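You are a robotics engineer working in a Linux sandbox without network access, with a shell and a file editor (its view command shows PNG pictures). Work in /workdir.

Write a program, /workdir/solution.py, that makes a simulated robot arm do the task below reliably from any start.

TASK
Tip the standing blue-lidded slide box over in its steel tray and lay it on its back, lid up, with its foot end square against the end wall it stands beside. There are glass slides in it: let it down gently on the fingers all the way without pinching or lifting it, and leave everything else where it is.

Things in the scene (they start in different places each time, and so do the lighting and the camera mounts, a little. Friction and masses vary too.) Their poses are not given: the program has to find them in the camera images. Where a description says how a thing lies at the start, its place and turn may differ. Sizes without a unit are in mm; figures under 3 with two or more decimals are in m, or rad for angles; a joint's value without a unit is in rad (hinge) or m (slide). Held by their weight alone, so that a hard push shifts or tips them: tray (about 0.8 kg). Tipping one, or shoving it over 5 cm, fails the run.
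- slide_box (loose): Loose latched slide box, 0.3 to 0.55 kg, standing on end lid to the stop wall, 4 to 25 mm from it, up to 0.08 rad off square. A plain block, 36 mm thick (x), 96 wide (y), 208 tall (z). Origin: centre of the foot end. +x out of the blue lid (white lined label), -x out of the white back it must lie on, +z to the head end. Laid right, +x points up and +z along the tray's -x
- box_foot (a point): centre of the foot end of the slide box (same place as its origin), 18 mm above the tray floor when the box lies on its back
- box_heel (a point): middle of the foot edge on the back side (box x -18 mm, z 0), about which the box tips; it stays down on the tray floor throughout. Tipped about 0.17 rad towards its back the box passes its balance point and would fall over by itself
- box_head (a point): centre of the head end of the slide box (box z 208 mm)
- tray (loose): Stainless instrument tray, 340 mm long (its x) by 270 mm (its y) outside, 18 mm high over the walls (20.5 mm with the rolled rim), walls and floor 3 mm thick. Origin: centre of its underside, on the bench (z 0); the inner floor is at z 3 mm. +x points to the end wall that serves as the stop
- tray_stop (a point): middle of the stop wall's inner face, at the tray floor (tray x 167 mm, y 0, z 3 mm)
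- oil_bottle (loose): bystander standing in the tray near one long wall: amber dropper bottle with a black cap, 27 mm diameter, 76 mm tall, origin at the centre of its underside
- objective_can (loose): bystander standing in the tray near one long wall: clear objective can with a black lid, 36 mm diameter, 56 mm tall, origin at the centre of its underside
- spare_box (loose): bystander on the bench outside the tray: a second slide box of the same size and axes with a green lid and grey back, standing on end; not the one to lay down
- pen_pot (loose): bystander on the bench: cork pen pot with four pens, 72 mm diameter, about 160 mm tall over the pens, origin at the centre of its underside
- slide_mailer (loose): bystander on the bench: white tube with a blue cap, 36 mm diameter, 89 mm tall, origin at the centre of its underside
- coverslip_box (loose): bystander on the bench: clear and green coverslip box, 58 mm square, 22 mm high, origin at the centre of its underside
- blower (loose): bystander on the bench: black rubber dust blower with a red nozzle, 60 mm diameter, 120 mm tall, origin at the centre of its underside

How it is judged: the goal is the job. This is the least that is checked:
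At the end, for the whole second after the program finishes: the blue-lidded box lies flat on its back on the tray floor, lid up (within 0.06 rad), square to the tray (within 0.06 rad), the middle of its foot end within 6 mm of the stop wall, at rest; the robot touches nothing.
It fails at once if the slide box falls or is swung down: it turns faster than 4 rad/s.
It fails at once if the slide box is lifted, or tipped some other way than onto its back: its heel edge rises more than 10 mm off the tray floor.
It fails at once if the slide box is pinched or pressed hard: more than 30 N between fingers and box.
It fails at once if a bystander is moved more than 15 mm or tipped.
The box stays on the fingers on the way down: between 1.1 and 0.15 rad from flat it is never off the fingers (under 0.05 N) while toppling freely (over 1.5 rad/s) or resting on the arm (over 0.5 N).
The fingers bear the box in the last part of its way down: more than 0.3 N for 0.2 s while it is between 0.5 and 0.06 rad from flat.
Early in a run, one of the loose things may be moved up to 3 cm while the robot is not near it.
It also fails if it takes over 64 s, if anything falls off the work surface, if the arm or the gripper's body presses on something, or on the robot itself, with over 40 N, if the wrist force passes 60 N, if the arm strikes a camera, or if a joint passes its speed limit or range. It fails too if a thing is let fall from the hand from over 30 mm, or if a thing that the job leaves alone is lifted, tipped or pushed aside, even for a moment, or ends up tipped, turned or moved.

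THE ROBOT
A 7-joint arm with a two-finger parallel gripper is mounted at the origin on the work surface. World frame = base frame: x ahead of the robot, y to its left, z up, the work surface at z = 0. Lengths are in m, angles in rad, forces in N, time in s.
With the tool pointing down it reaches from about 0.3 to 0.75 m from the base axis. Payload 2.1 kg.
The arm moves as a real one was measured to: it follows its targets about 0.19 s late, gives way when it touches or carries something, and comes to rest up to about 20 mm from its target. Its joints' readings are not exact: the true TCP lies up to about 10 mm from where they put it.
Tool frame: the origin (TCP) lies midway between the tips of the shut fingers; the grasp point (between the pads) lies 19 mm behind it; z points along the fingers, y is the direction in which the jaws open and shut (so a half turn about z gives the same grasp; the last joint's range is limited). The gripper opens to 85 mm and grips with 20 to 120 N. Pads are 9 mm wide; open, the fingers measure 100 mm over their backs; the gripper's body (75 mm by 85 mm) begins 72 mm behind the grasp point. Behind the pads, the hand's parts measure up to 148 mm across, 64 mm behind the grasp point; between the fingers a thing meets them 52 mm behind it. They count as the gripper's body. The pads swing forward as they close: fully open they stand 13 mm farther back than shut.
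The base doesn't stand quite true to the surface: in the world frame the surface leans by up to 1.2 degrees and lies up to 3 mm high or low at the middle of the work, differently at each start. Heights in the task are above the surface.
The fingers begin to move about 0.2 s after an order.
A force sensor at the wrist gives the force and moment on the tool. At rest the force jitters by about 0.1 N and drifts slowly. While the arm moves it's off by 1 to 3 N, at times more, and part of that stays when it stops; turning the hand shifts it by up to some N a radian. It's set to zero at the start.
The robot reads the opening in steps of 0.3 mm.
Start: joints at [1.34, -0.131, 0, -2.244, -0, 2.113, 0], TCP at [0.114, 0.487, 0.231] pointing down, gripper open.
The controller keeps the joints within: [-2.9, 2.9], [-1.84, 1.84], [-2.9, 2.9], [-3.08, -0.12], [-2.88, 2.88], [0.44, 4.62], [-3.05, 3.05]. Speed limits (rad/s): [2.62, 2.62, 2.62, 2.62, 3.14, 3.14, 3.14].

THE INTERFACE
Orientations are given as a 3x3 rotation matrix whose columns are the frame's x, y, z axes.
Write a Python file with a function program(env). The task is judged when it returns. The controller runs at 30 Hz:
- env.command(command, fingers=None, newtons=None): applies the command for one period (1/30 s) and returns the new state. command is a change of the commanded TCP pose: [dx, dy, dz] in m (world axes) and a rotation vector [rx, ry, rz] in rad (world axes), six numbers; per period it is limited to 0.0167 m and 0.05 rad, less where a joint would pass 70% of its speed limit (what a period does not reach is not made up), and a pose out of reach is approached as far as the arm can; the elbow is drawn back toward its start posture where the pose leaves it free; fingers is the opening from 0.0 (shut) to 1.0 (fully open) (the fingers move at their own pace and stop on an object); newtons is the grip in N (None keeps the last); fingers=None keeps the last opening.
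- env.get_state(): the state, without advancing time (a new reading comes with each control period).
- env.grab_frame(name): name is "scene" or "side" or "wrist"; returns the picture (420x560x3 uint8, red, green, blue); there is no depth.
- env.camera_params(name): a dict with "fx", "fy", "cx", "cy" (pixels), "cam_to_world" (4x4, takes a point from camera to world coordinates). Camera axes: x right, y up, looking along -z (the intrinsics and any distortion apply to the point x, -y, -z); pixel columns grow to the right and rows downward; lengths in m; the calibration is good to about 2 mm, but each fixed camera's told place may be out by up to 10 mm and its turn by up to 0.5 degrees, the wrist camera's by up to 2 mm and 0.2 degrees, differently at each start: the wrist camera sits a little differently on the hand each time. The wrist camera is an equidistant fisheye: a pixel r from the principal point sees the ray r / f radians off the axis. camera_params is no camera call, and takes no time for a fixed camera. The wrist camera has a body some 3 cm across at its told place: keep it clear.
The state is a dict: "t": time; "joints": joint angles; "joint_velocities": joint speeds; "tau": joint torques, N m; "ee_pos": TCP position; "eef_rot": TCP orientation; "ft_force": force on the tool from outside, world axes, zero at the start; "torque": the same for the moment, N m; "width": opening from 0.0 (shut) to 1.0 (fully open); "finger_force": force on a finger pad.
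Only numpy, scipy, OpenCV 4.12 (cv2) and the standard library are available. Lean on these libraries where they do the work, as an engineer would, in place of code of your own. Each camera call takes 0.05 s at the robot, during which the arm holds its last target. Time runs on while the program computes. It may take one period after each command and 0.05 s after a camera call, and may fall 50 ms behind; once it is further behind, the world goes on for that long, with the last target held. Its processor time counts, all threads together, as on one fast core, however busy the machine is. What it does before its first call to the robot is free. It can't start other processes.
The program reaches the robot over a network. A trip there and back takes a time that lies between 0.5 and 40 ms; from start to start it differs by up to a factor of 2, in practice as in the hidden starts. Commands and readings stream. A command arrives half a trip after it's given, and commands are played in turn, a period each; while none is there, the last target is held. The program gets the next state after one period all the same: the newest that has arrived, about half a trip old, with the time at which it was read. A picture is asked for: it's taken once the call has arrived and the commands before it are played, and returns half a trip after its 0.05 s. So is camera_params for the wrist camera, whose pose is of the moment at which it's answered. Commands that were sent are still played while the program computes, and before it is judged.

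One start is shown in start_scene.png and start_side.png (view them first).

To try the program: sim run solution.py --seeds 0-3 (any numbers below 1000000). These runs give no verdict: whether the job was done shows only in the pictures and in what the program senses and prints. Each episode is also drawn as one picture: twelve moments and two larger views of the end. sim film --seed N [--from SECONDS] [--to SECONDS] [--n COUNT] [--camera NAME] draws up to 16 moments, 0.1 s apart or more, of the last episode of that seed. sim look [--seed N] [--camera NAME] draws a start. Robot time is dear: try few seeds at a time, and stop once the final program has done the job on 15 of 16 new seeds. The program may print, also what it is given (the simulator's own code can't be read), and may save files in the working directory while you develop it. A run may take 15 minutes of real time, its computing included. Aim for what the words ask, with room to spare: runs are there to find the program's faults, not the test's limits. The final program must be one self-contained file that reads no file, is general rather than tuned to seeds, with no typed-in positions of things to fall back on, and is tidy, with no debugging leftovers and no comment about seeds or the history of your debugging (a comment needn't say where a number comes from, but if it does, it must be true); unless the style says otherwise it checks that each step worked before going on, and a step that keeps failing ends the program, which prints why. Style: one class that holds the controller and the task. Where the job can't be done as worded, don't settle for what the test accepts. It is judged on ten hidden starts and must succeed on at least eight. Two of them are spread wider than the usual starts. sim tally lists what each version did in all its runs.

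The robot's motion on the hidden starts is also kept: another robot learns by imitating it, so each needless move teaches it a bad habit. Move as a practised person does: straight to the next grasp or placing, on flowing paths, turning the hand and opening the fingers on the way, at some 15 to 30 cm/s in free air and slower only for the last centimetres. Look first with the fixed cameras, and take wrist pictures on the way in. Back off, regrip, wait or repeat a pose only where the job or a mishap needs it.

View /workdir/start_scene.png

View /workdir/start_side.png

```bash
cd /workdir; ls -la; sim --help; sim run --help; sim look --help; sim film --help; nproc; python3 -V; python3 -c "import matplotlib"
```

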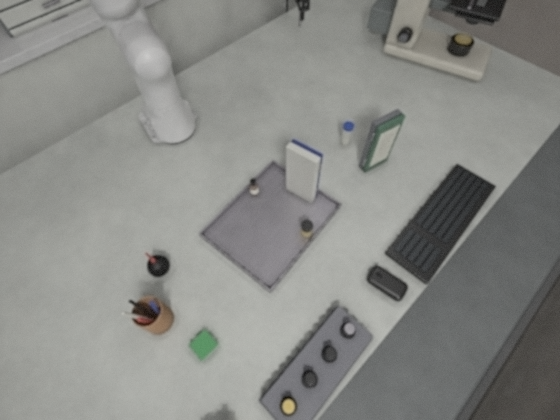

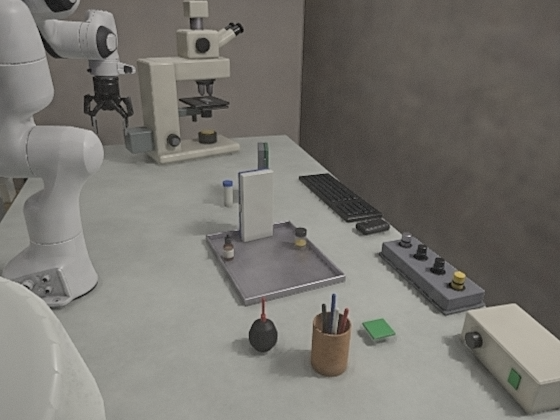

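```text
total 588
drwxr-xr-x  3 agent agent   4096 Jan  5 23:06 .
drwxr-xr-x 23 root  root    4096 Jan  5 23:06 ..
drwxr-xr-x  2 agent agent   4096 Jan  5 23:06 pics
-rw-r--r--  1 agent agent 286628 Jan  1  1970 start_scene.png
-rw-r--r--  1 agent agent 302562 Jan  1  1970 start_side.png
usage: sim [-h] {run,look,film,tally} ...

positional arguments:
  {run,look,film,tally}

options:
  -h, --help            show this help message and exit
usage: sim run [-h] [--seeds SEEDS] [--film] program

positional arguments:
  program

options:
  -h, --help     show this help message and exit
  --seeds SEEDS
  --film
usage: sim look [-h] [--seed SEED] [--camera CAMERA]

options:
  -h, --help       show this help message and exit
  --seed SEED
  --camera CAMERA
usage: sim film [-h] [--seed SEED] [--from START] [--to STOP] [--n N]
                [--camera CAMERA]

options:
  -h, --help       show this help message and exit
  --seed SEED
  --from START
  --to STOP
  --n N
  --camera CAMERA
4
Python 3.13.15
Traceback (most recent call last):
  File "<string>", line 1, in <module>
    import matplotlib
ModuleNotFoundError: No module named 'matplotlib'
```

```bash
cd /workdir; mkdir -p d; cat > grab.py <<'E'
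import numpy as np, cv2, pickle, time, os
def program(env):
    s=env.get_state()
    D={'s':s}
    for n in ('scene','side','wrist'):
        D[n]=env.grab_frame(n); D[n+'_p']=env.camera_params(n)
        D[n+'2']=env.grab_frame(n)
    tag='%08x'%(hash(D['scene_p']['cam_to_world'].__repr__())&0xffffffff)
    pickle.dump(D,open('d/g_%s.pkl'%tag,'wb'))
    np.set_printoptions(precision=4,suppress=True)
    print('TAG',tag)
    print(s)
    for n in ('scene','side','wrist'): print(D[n+'_p'])
E
time sim run grab.py --seeds 0-1; ls d pics; sim look --seed 3; sim tally
```

```text
seed 0: ran (1.61 s)
  peaks (forces smoothed over 0.04 s; joint_speed as a share of its limit): {'wrist_N': 0.04, 'joint_speed': 0.0}
  printed:
    TAG c1a5dab8
    {'t': 0.0, 'joints': array([ 1.34  , -0.1295,  0.    , -2.2453, -0.    ,  2.1128,  0.    ]), 'joint_velocities': array([-0.001 ,  0.0001, -0.0007, -0.0002,  0.0002,  0.0011,  0.0003]), 'tau': array([ -0.102 , -27.1809,  -0.1833,  23.3654,   0.6834,   2.4433,
             0.0259]), 'ee_pos': array([0.1142, 0.486 , 0.2298]), 'eef_rot': array([[ 0.2288,  0.9735, -0.0007],
           [ 0.9735, -0.2288, -0.0028],
           [-0.0029,  0.    , -1.    ]]), 'ft_force': array([0., 0., 0.]), 'torque': array([-0.0037, -0.0024, -0.0056]), 'finger_force': 0.0, 'width': 1.0008196721311475}
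    {'fx': 329.2522670593495, 'fy': 329.2522670593495, 'cx': 279.94721658649905, 'cy': 201.0787803021152, 'cam_to_world': array([[ 0.6962, -0.6269,  0.3497,  0.8403],
           [ 0.7177,  0.6017, -0.3504, -0.3107],
           [ 0.0093,  0.4949,  0.8689,  0.9097],
           [ 0.    ,  0.    ,  0.    ,  1.    ]])}
    {'fx': 436.8584480406366, 'fy': 436.8584480406366, 'cx': 280.1264951563806, 'cy': 211.12275005931983, 'cam_to_world': array([[ 0.9505,  0.1176, -0.2877,  0.2186],
           [-0.3107,  0.3637, -0.8782, -1.017 ],
           [ 0.0014,  0.9241,  0.3822,  0.5782],
           [ 0.    ,  0.    ,  0.    ,  1.    ]])}
    {'fx': 325.19226210127806, 'fy': 325.19226210127806, 'cx': 275.7821535218045, 'cy': 213.44939970686593, 'cam_to_world': array([[-0.9736, -0.2205, -0.0584,  0.0823],
           [ 0.2281, -0.9424, -0.2447,  0.4201],
           [-0.0011, -0.2516,  0.9678,  0.4018],
           [ 0.    ,  0.    ,  0.    ,  1.    ]])}
seed 1: ran (1.61 s)
  peaks (forces smoothed over 0.04 s; joint_speed as a share of its limit): {'wrist_N': 0.04, 'joint_speed': 0.0}
  printed:
    TAG 2e48dc6e
    {'t': 0.0, 'joints': array([ 1.34  , -0.1294, -0.    , -2.2452,  0.    ,  2.1128, -0.    ]), 'joint_velocities': array([-0.0008,  0.0001,  0.001 ,  0.0008,  0.0003,  0.0008,  0.0006]), 'tau': array([ -0.4518, -26.7436,  -0.5681,  23.517 ,   0.7033,   2.4864,
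             0.0249]), 'ee_pos': array([0.1142, 0.486 , 0.2298]), 'eef_rot': array([[ 0.2288,  0.9735, -0.0007],
           [ 0.9735, -0.2288, -0.0029],
           [-0.0029, -0.    , -1.    ]]), 'ft_force': array([0., 0., 0.]), 'torque': array([ 0.0055, -0.0126,  0.0037]), 'finger_force': 0.0, 'width': 1.0008196721311475}
    {'fx': 329.2522670593495, 'fy': 329.2522670593495, 'cx': 279.94721658649905, 'cy': 201.0787803021152, 'cam_to_world': array([[ 0.7222, -0.583 ,  0.3721,  0.8593],
           [ 0.6916,  0.6142, -0.38  , -0.3221],
           [-0.007 ,  0.5318,  0.8468,  0.8649],
           [ 0.    ,  0.    ,  0.    ,  1.    ]])}
    {'fx': 436.8584480406366, 'fy': 436.8584480406366, 'cx': 280.1264951563806, 'cy': 211.12275005931983, 'cam_to_world': array([[ 0.9449,  0.1701, -0.2797,  0.2278],
           [-0.3247,  0.3783, -0.8669, -0.9956],
           [-0.0416,  0.9099,  0.4127,  0.6088],
           [ 0.    ,  0.    ,  0.    ,  1.    ]])}
    {'fx': 325.19226210127806, 'fy': 325.19226210127806, 'cx': 275.7821535218045, 'cy': 213.44939970686593, 'cam_to_world': array([[-0.9736, -0.2205, -0.0584,  0.0823],
           [ 0.2281, -0.9424, -0.2447,  0.4201],
           [-0.0011, -0.2515,  0.9678,  0.4018],
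           [ 0.    ,  0.    ,  0.    ,  1.    ]])}
2 run
d:
g_2e48dc6e.pkl
g_c1a5dab8.pkl

pics:
picture: /workdir/pics/look_1.png
version 1, grab.py: 2 runs, on seeds 0-1; peak wrist force 0 N, highest fall 0 mm, largest shift of a thing to be left alone 0 mm
The program as it stands hasn't run.

real	0m5.081s
user	0m0.028s
sys	0m0.008s
```

```bash
cd /workdir; sim run grab.py --seeds 2-13 | grep -E "^seed|TAG" | tee tags.txt; cat > ren.py <<'E'
import os,re,pickle,cv2,numpy as np
t=open('tags.txt').read()
for s,g in [('0','c1a5dab8'),('1','2e48dc6e')]+re.findall(r'seed (\d+).*\n\s+TAG (\w+)',t):
    if os.path.exists(f'd/g_{g}.pkl'): os.rename(f'd/g_{g}.pkl',f'd/s{s}.pkl')
for n in ('scene','side'):
    im=[pickle.load(open(f'd/s{i}.pkl','rb'))[n][:,:,::-1] for i in range(12)]
    cv2.imwrite(f'm_{n}.png',np.vstack([np.hstack(im[i:i+3]) for i in range(0,12,3)]))
E
python3 ren.py
```

View /workdir/m_scene.png

View /workdir/m_side.png

View /workdir/pics/look_1.png

```text
seed 2: ran (1.61 s)
    TAG 0689784d
seed 3: ran (1.61 s)
    TAG 73ea9113
seed 4: ran (1.61 s)
    TAG 5ac9e12e
seed 5: ran (1.61 s)
    TAG 7bf7a63a
seed 6: ran (1.61 s)
    TAG 80cd9815
seed 7: ran (1.61 s)
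    TAG a3a7d8b2
seed 8: ran (1.61 s)
    TAG eea47165
seed 9: ran (1.61 s)
    TAG 66740157
seed 10: ran (1.61 s)
    TAG ac42f960
seed 11: ran (1.61 s)
    TAG a418491c
seed 12: ran (1.61 s)
    TAG db0e1f62
seed 13: ran (1.61 s)
    TAG e0e4f062
```

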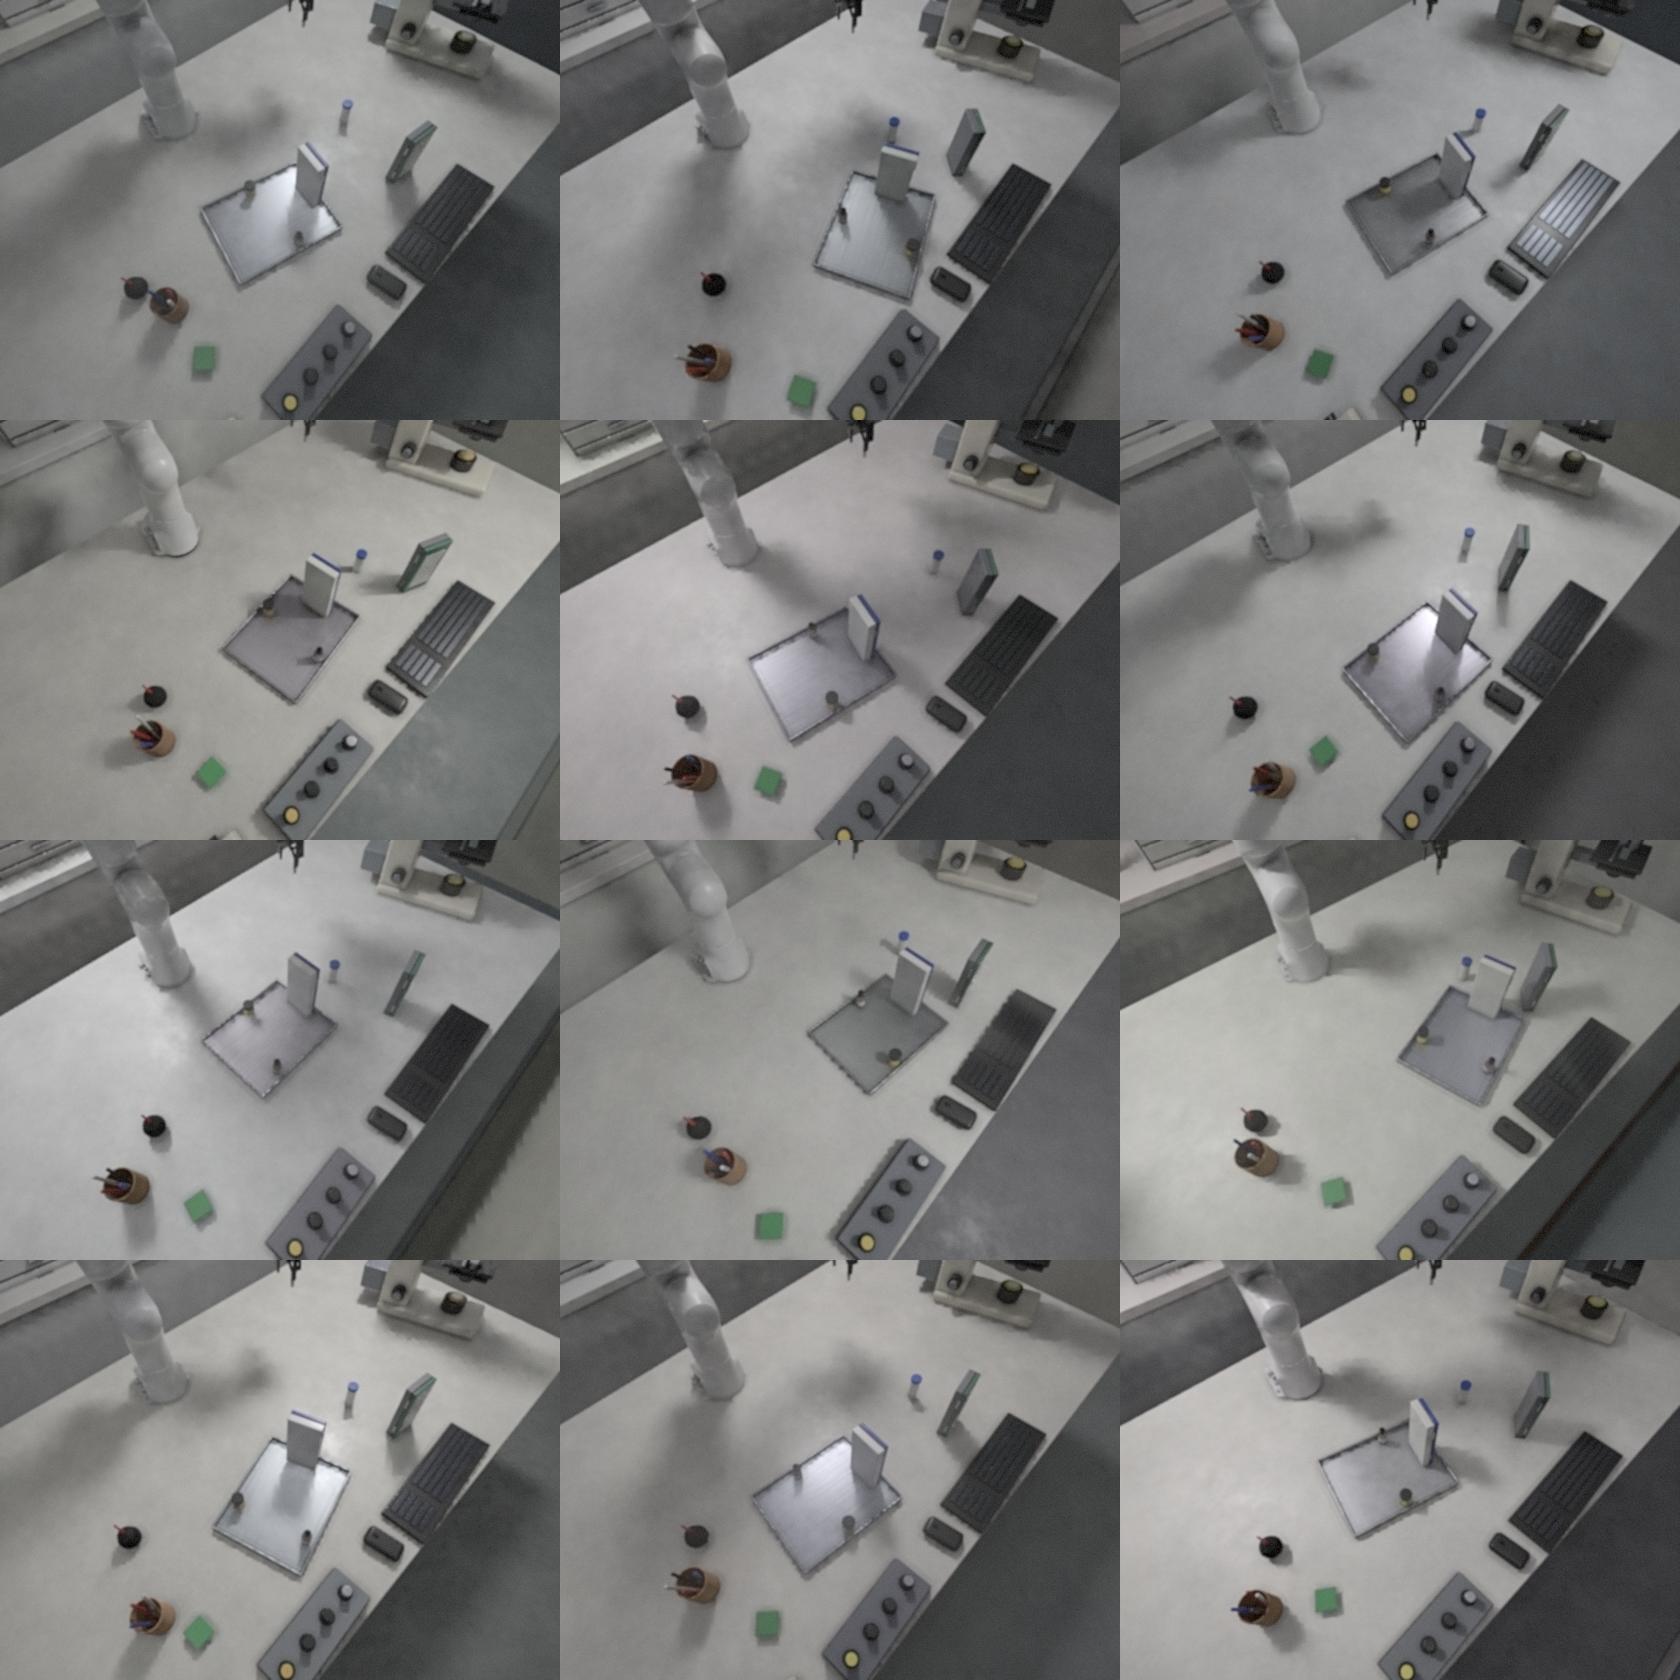

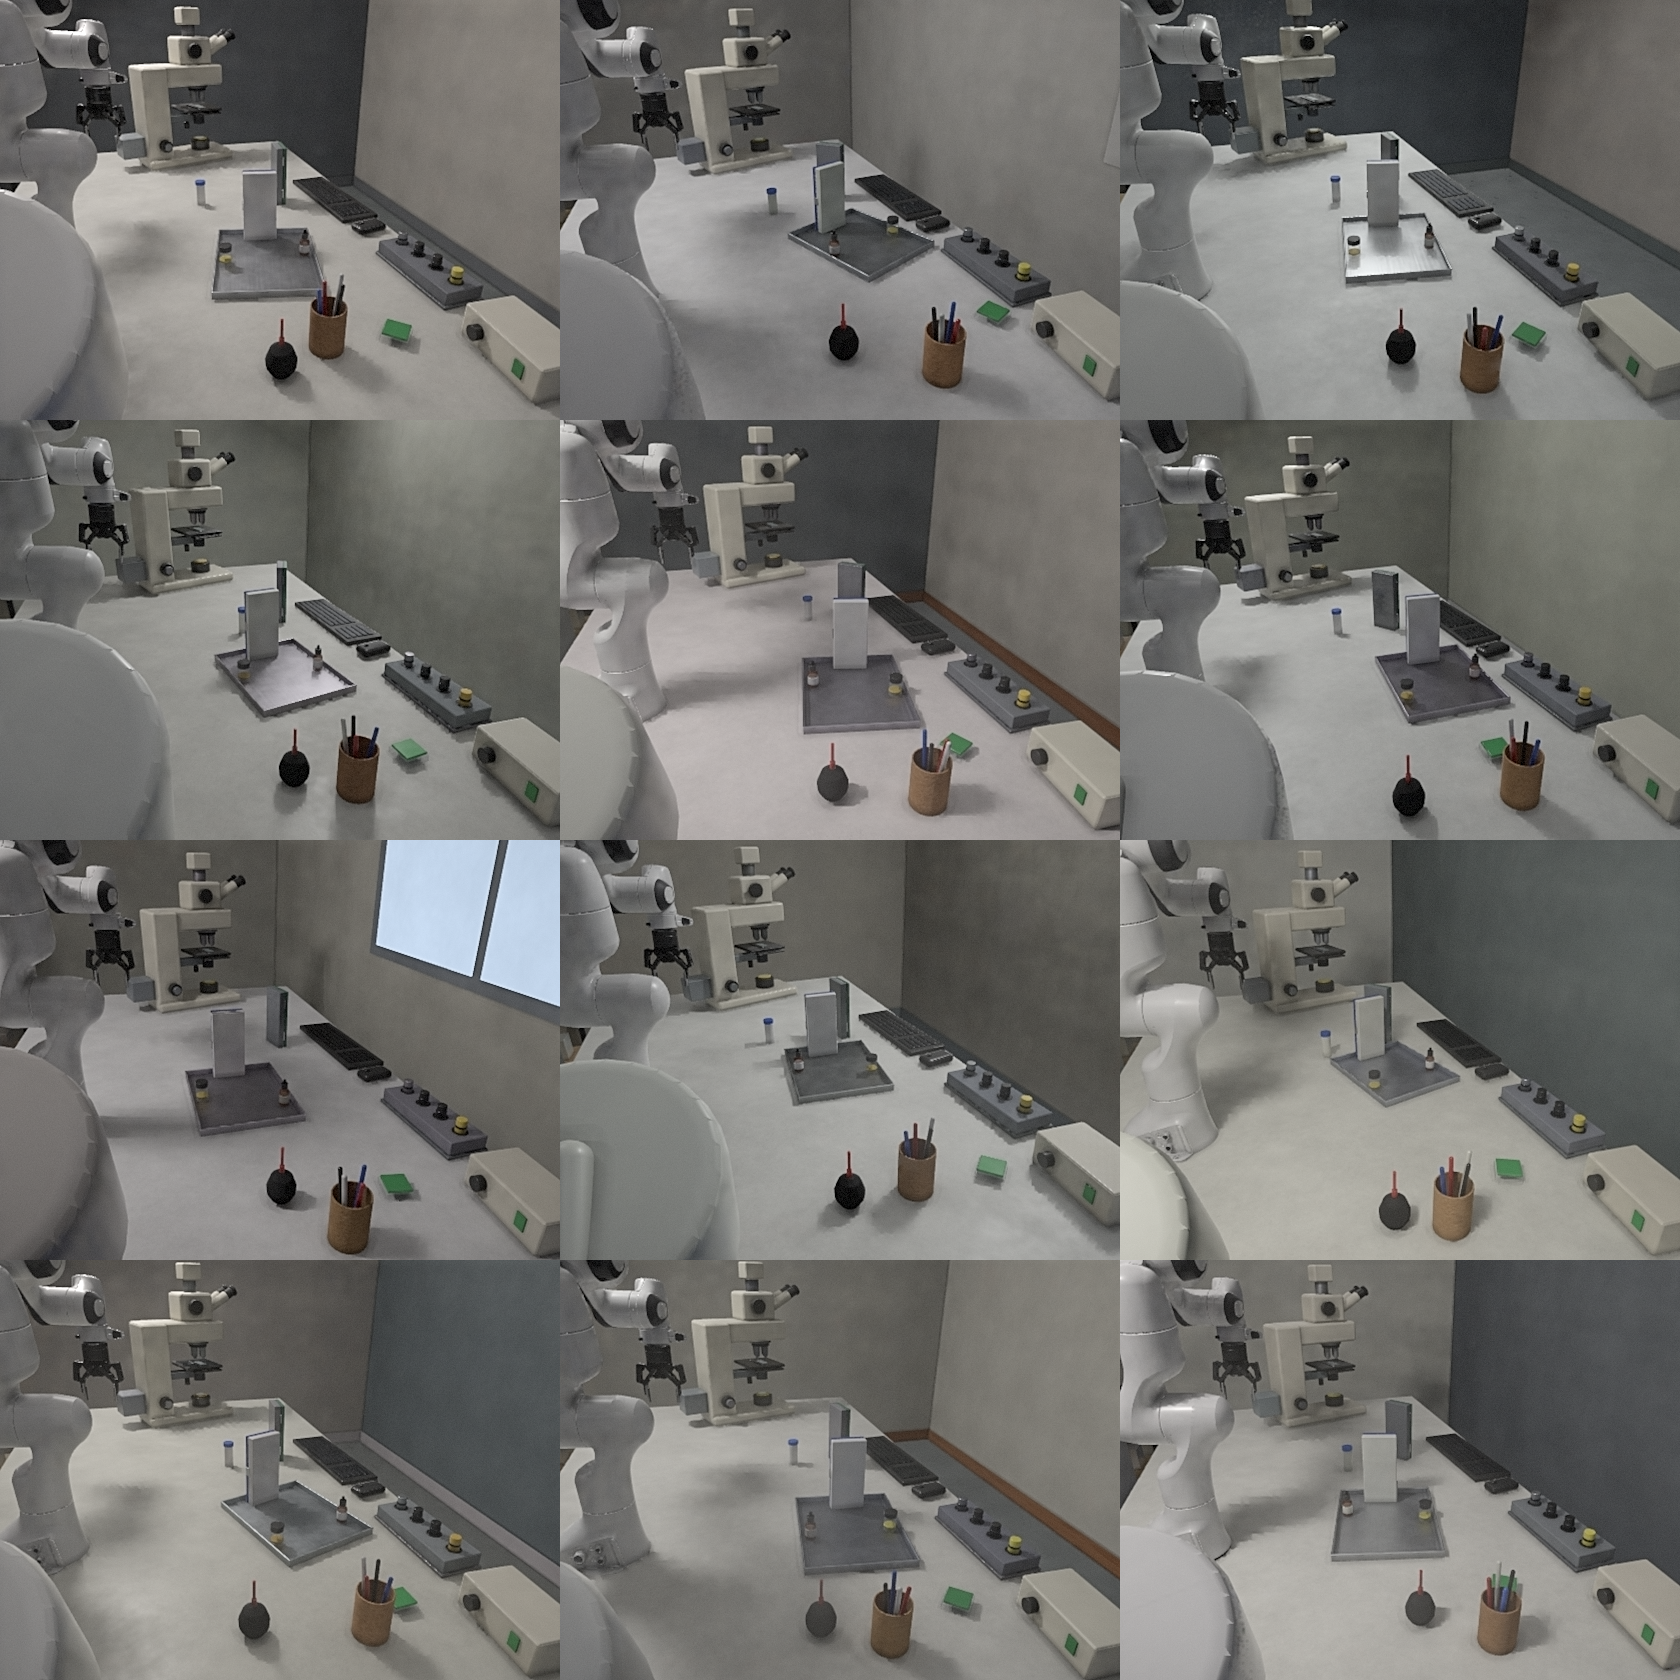

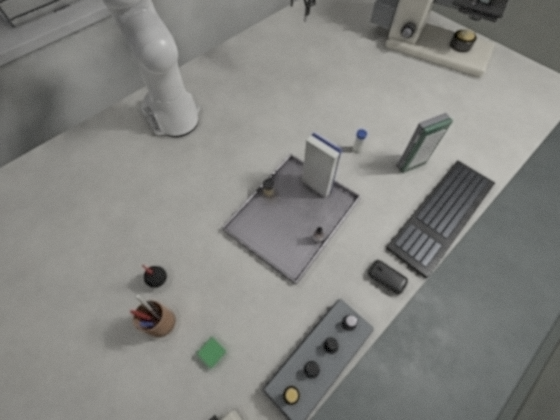

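```bash
cd /workdir; cat > z.py <<'E'
import pickle,cv2,numpy as np
rows=[]
for i,(a,b) in ((1,((240,130),(215,140))),(11,((180,125),(185,150)))):
    D=pickle.load(open(f'd/s{i}.pkl','rb'))
    r=[cv2.resize(D[n][y:y+180,x:x+180,::-1],(630,630),interpolation=cv2.INTER_CUBIC) for n,(x,y) in (('scene',a),('side',b))]
    r.append(cv2.resize(D['wrist'][:,:,::-1],(840,630),interpolation=cv2.INTER_CUBIC))
    rows.append(np.hstack(r))
cv2.imwrite('z.png',np.vstack(rows))
E
python3 z.py
```

View /workdir/z.png

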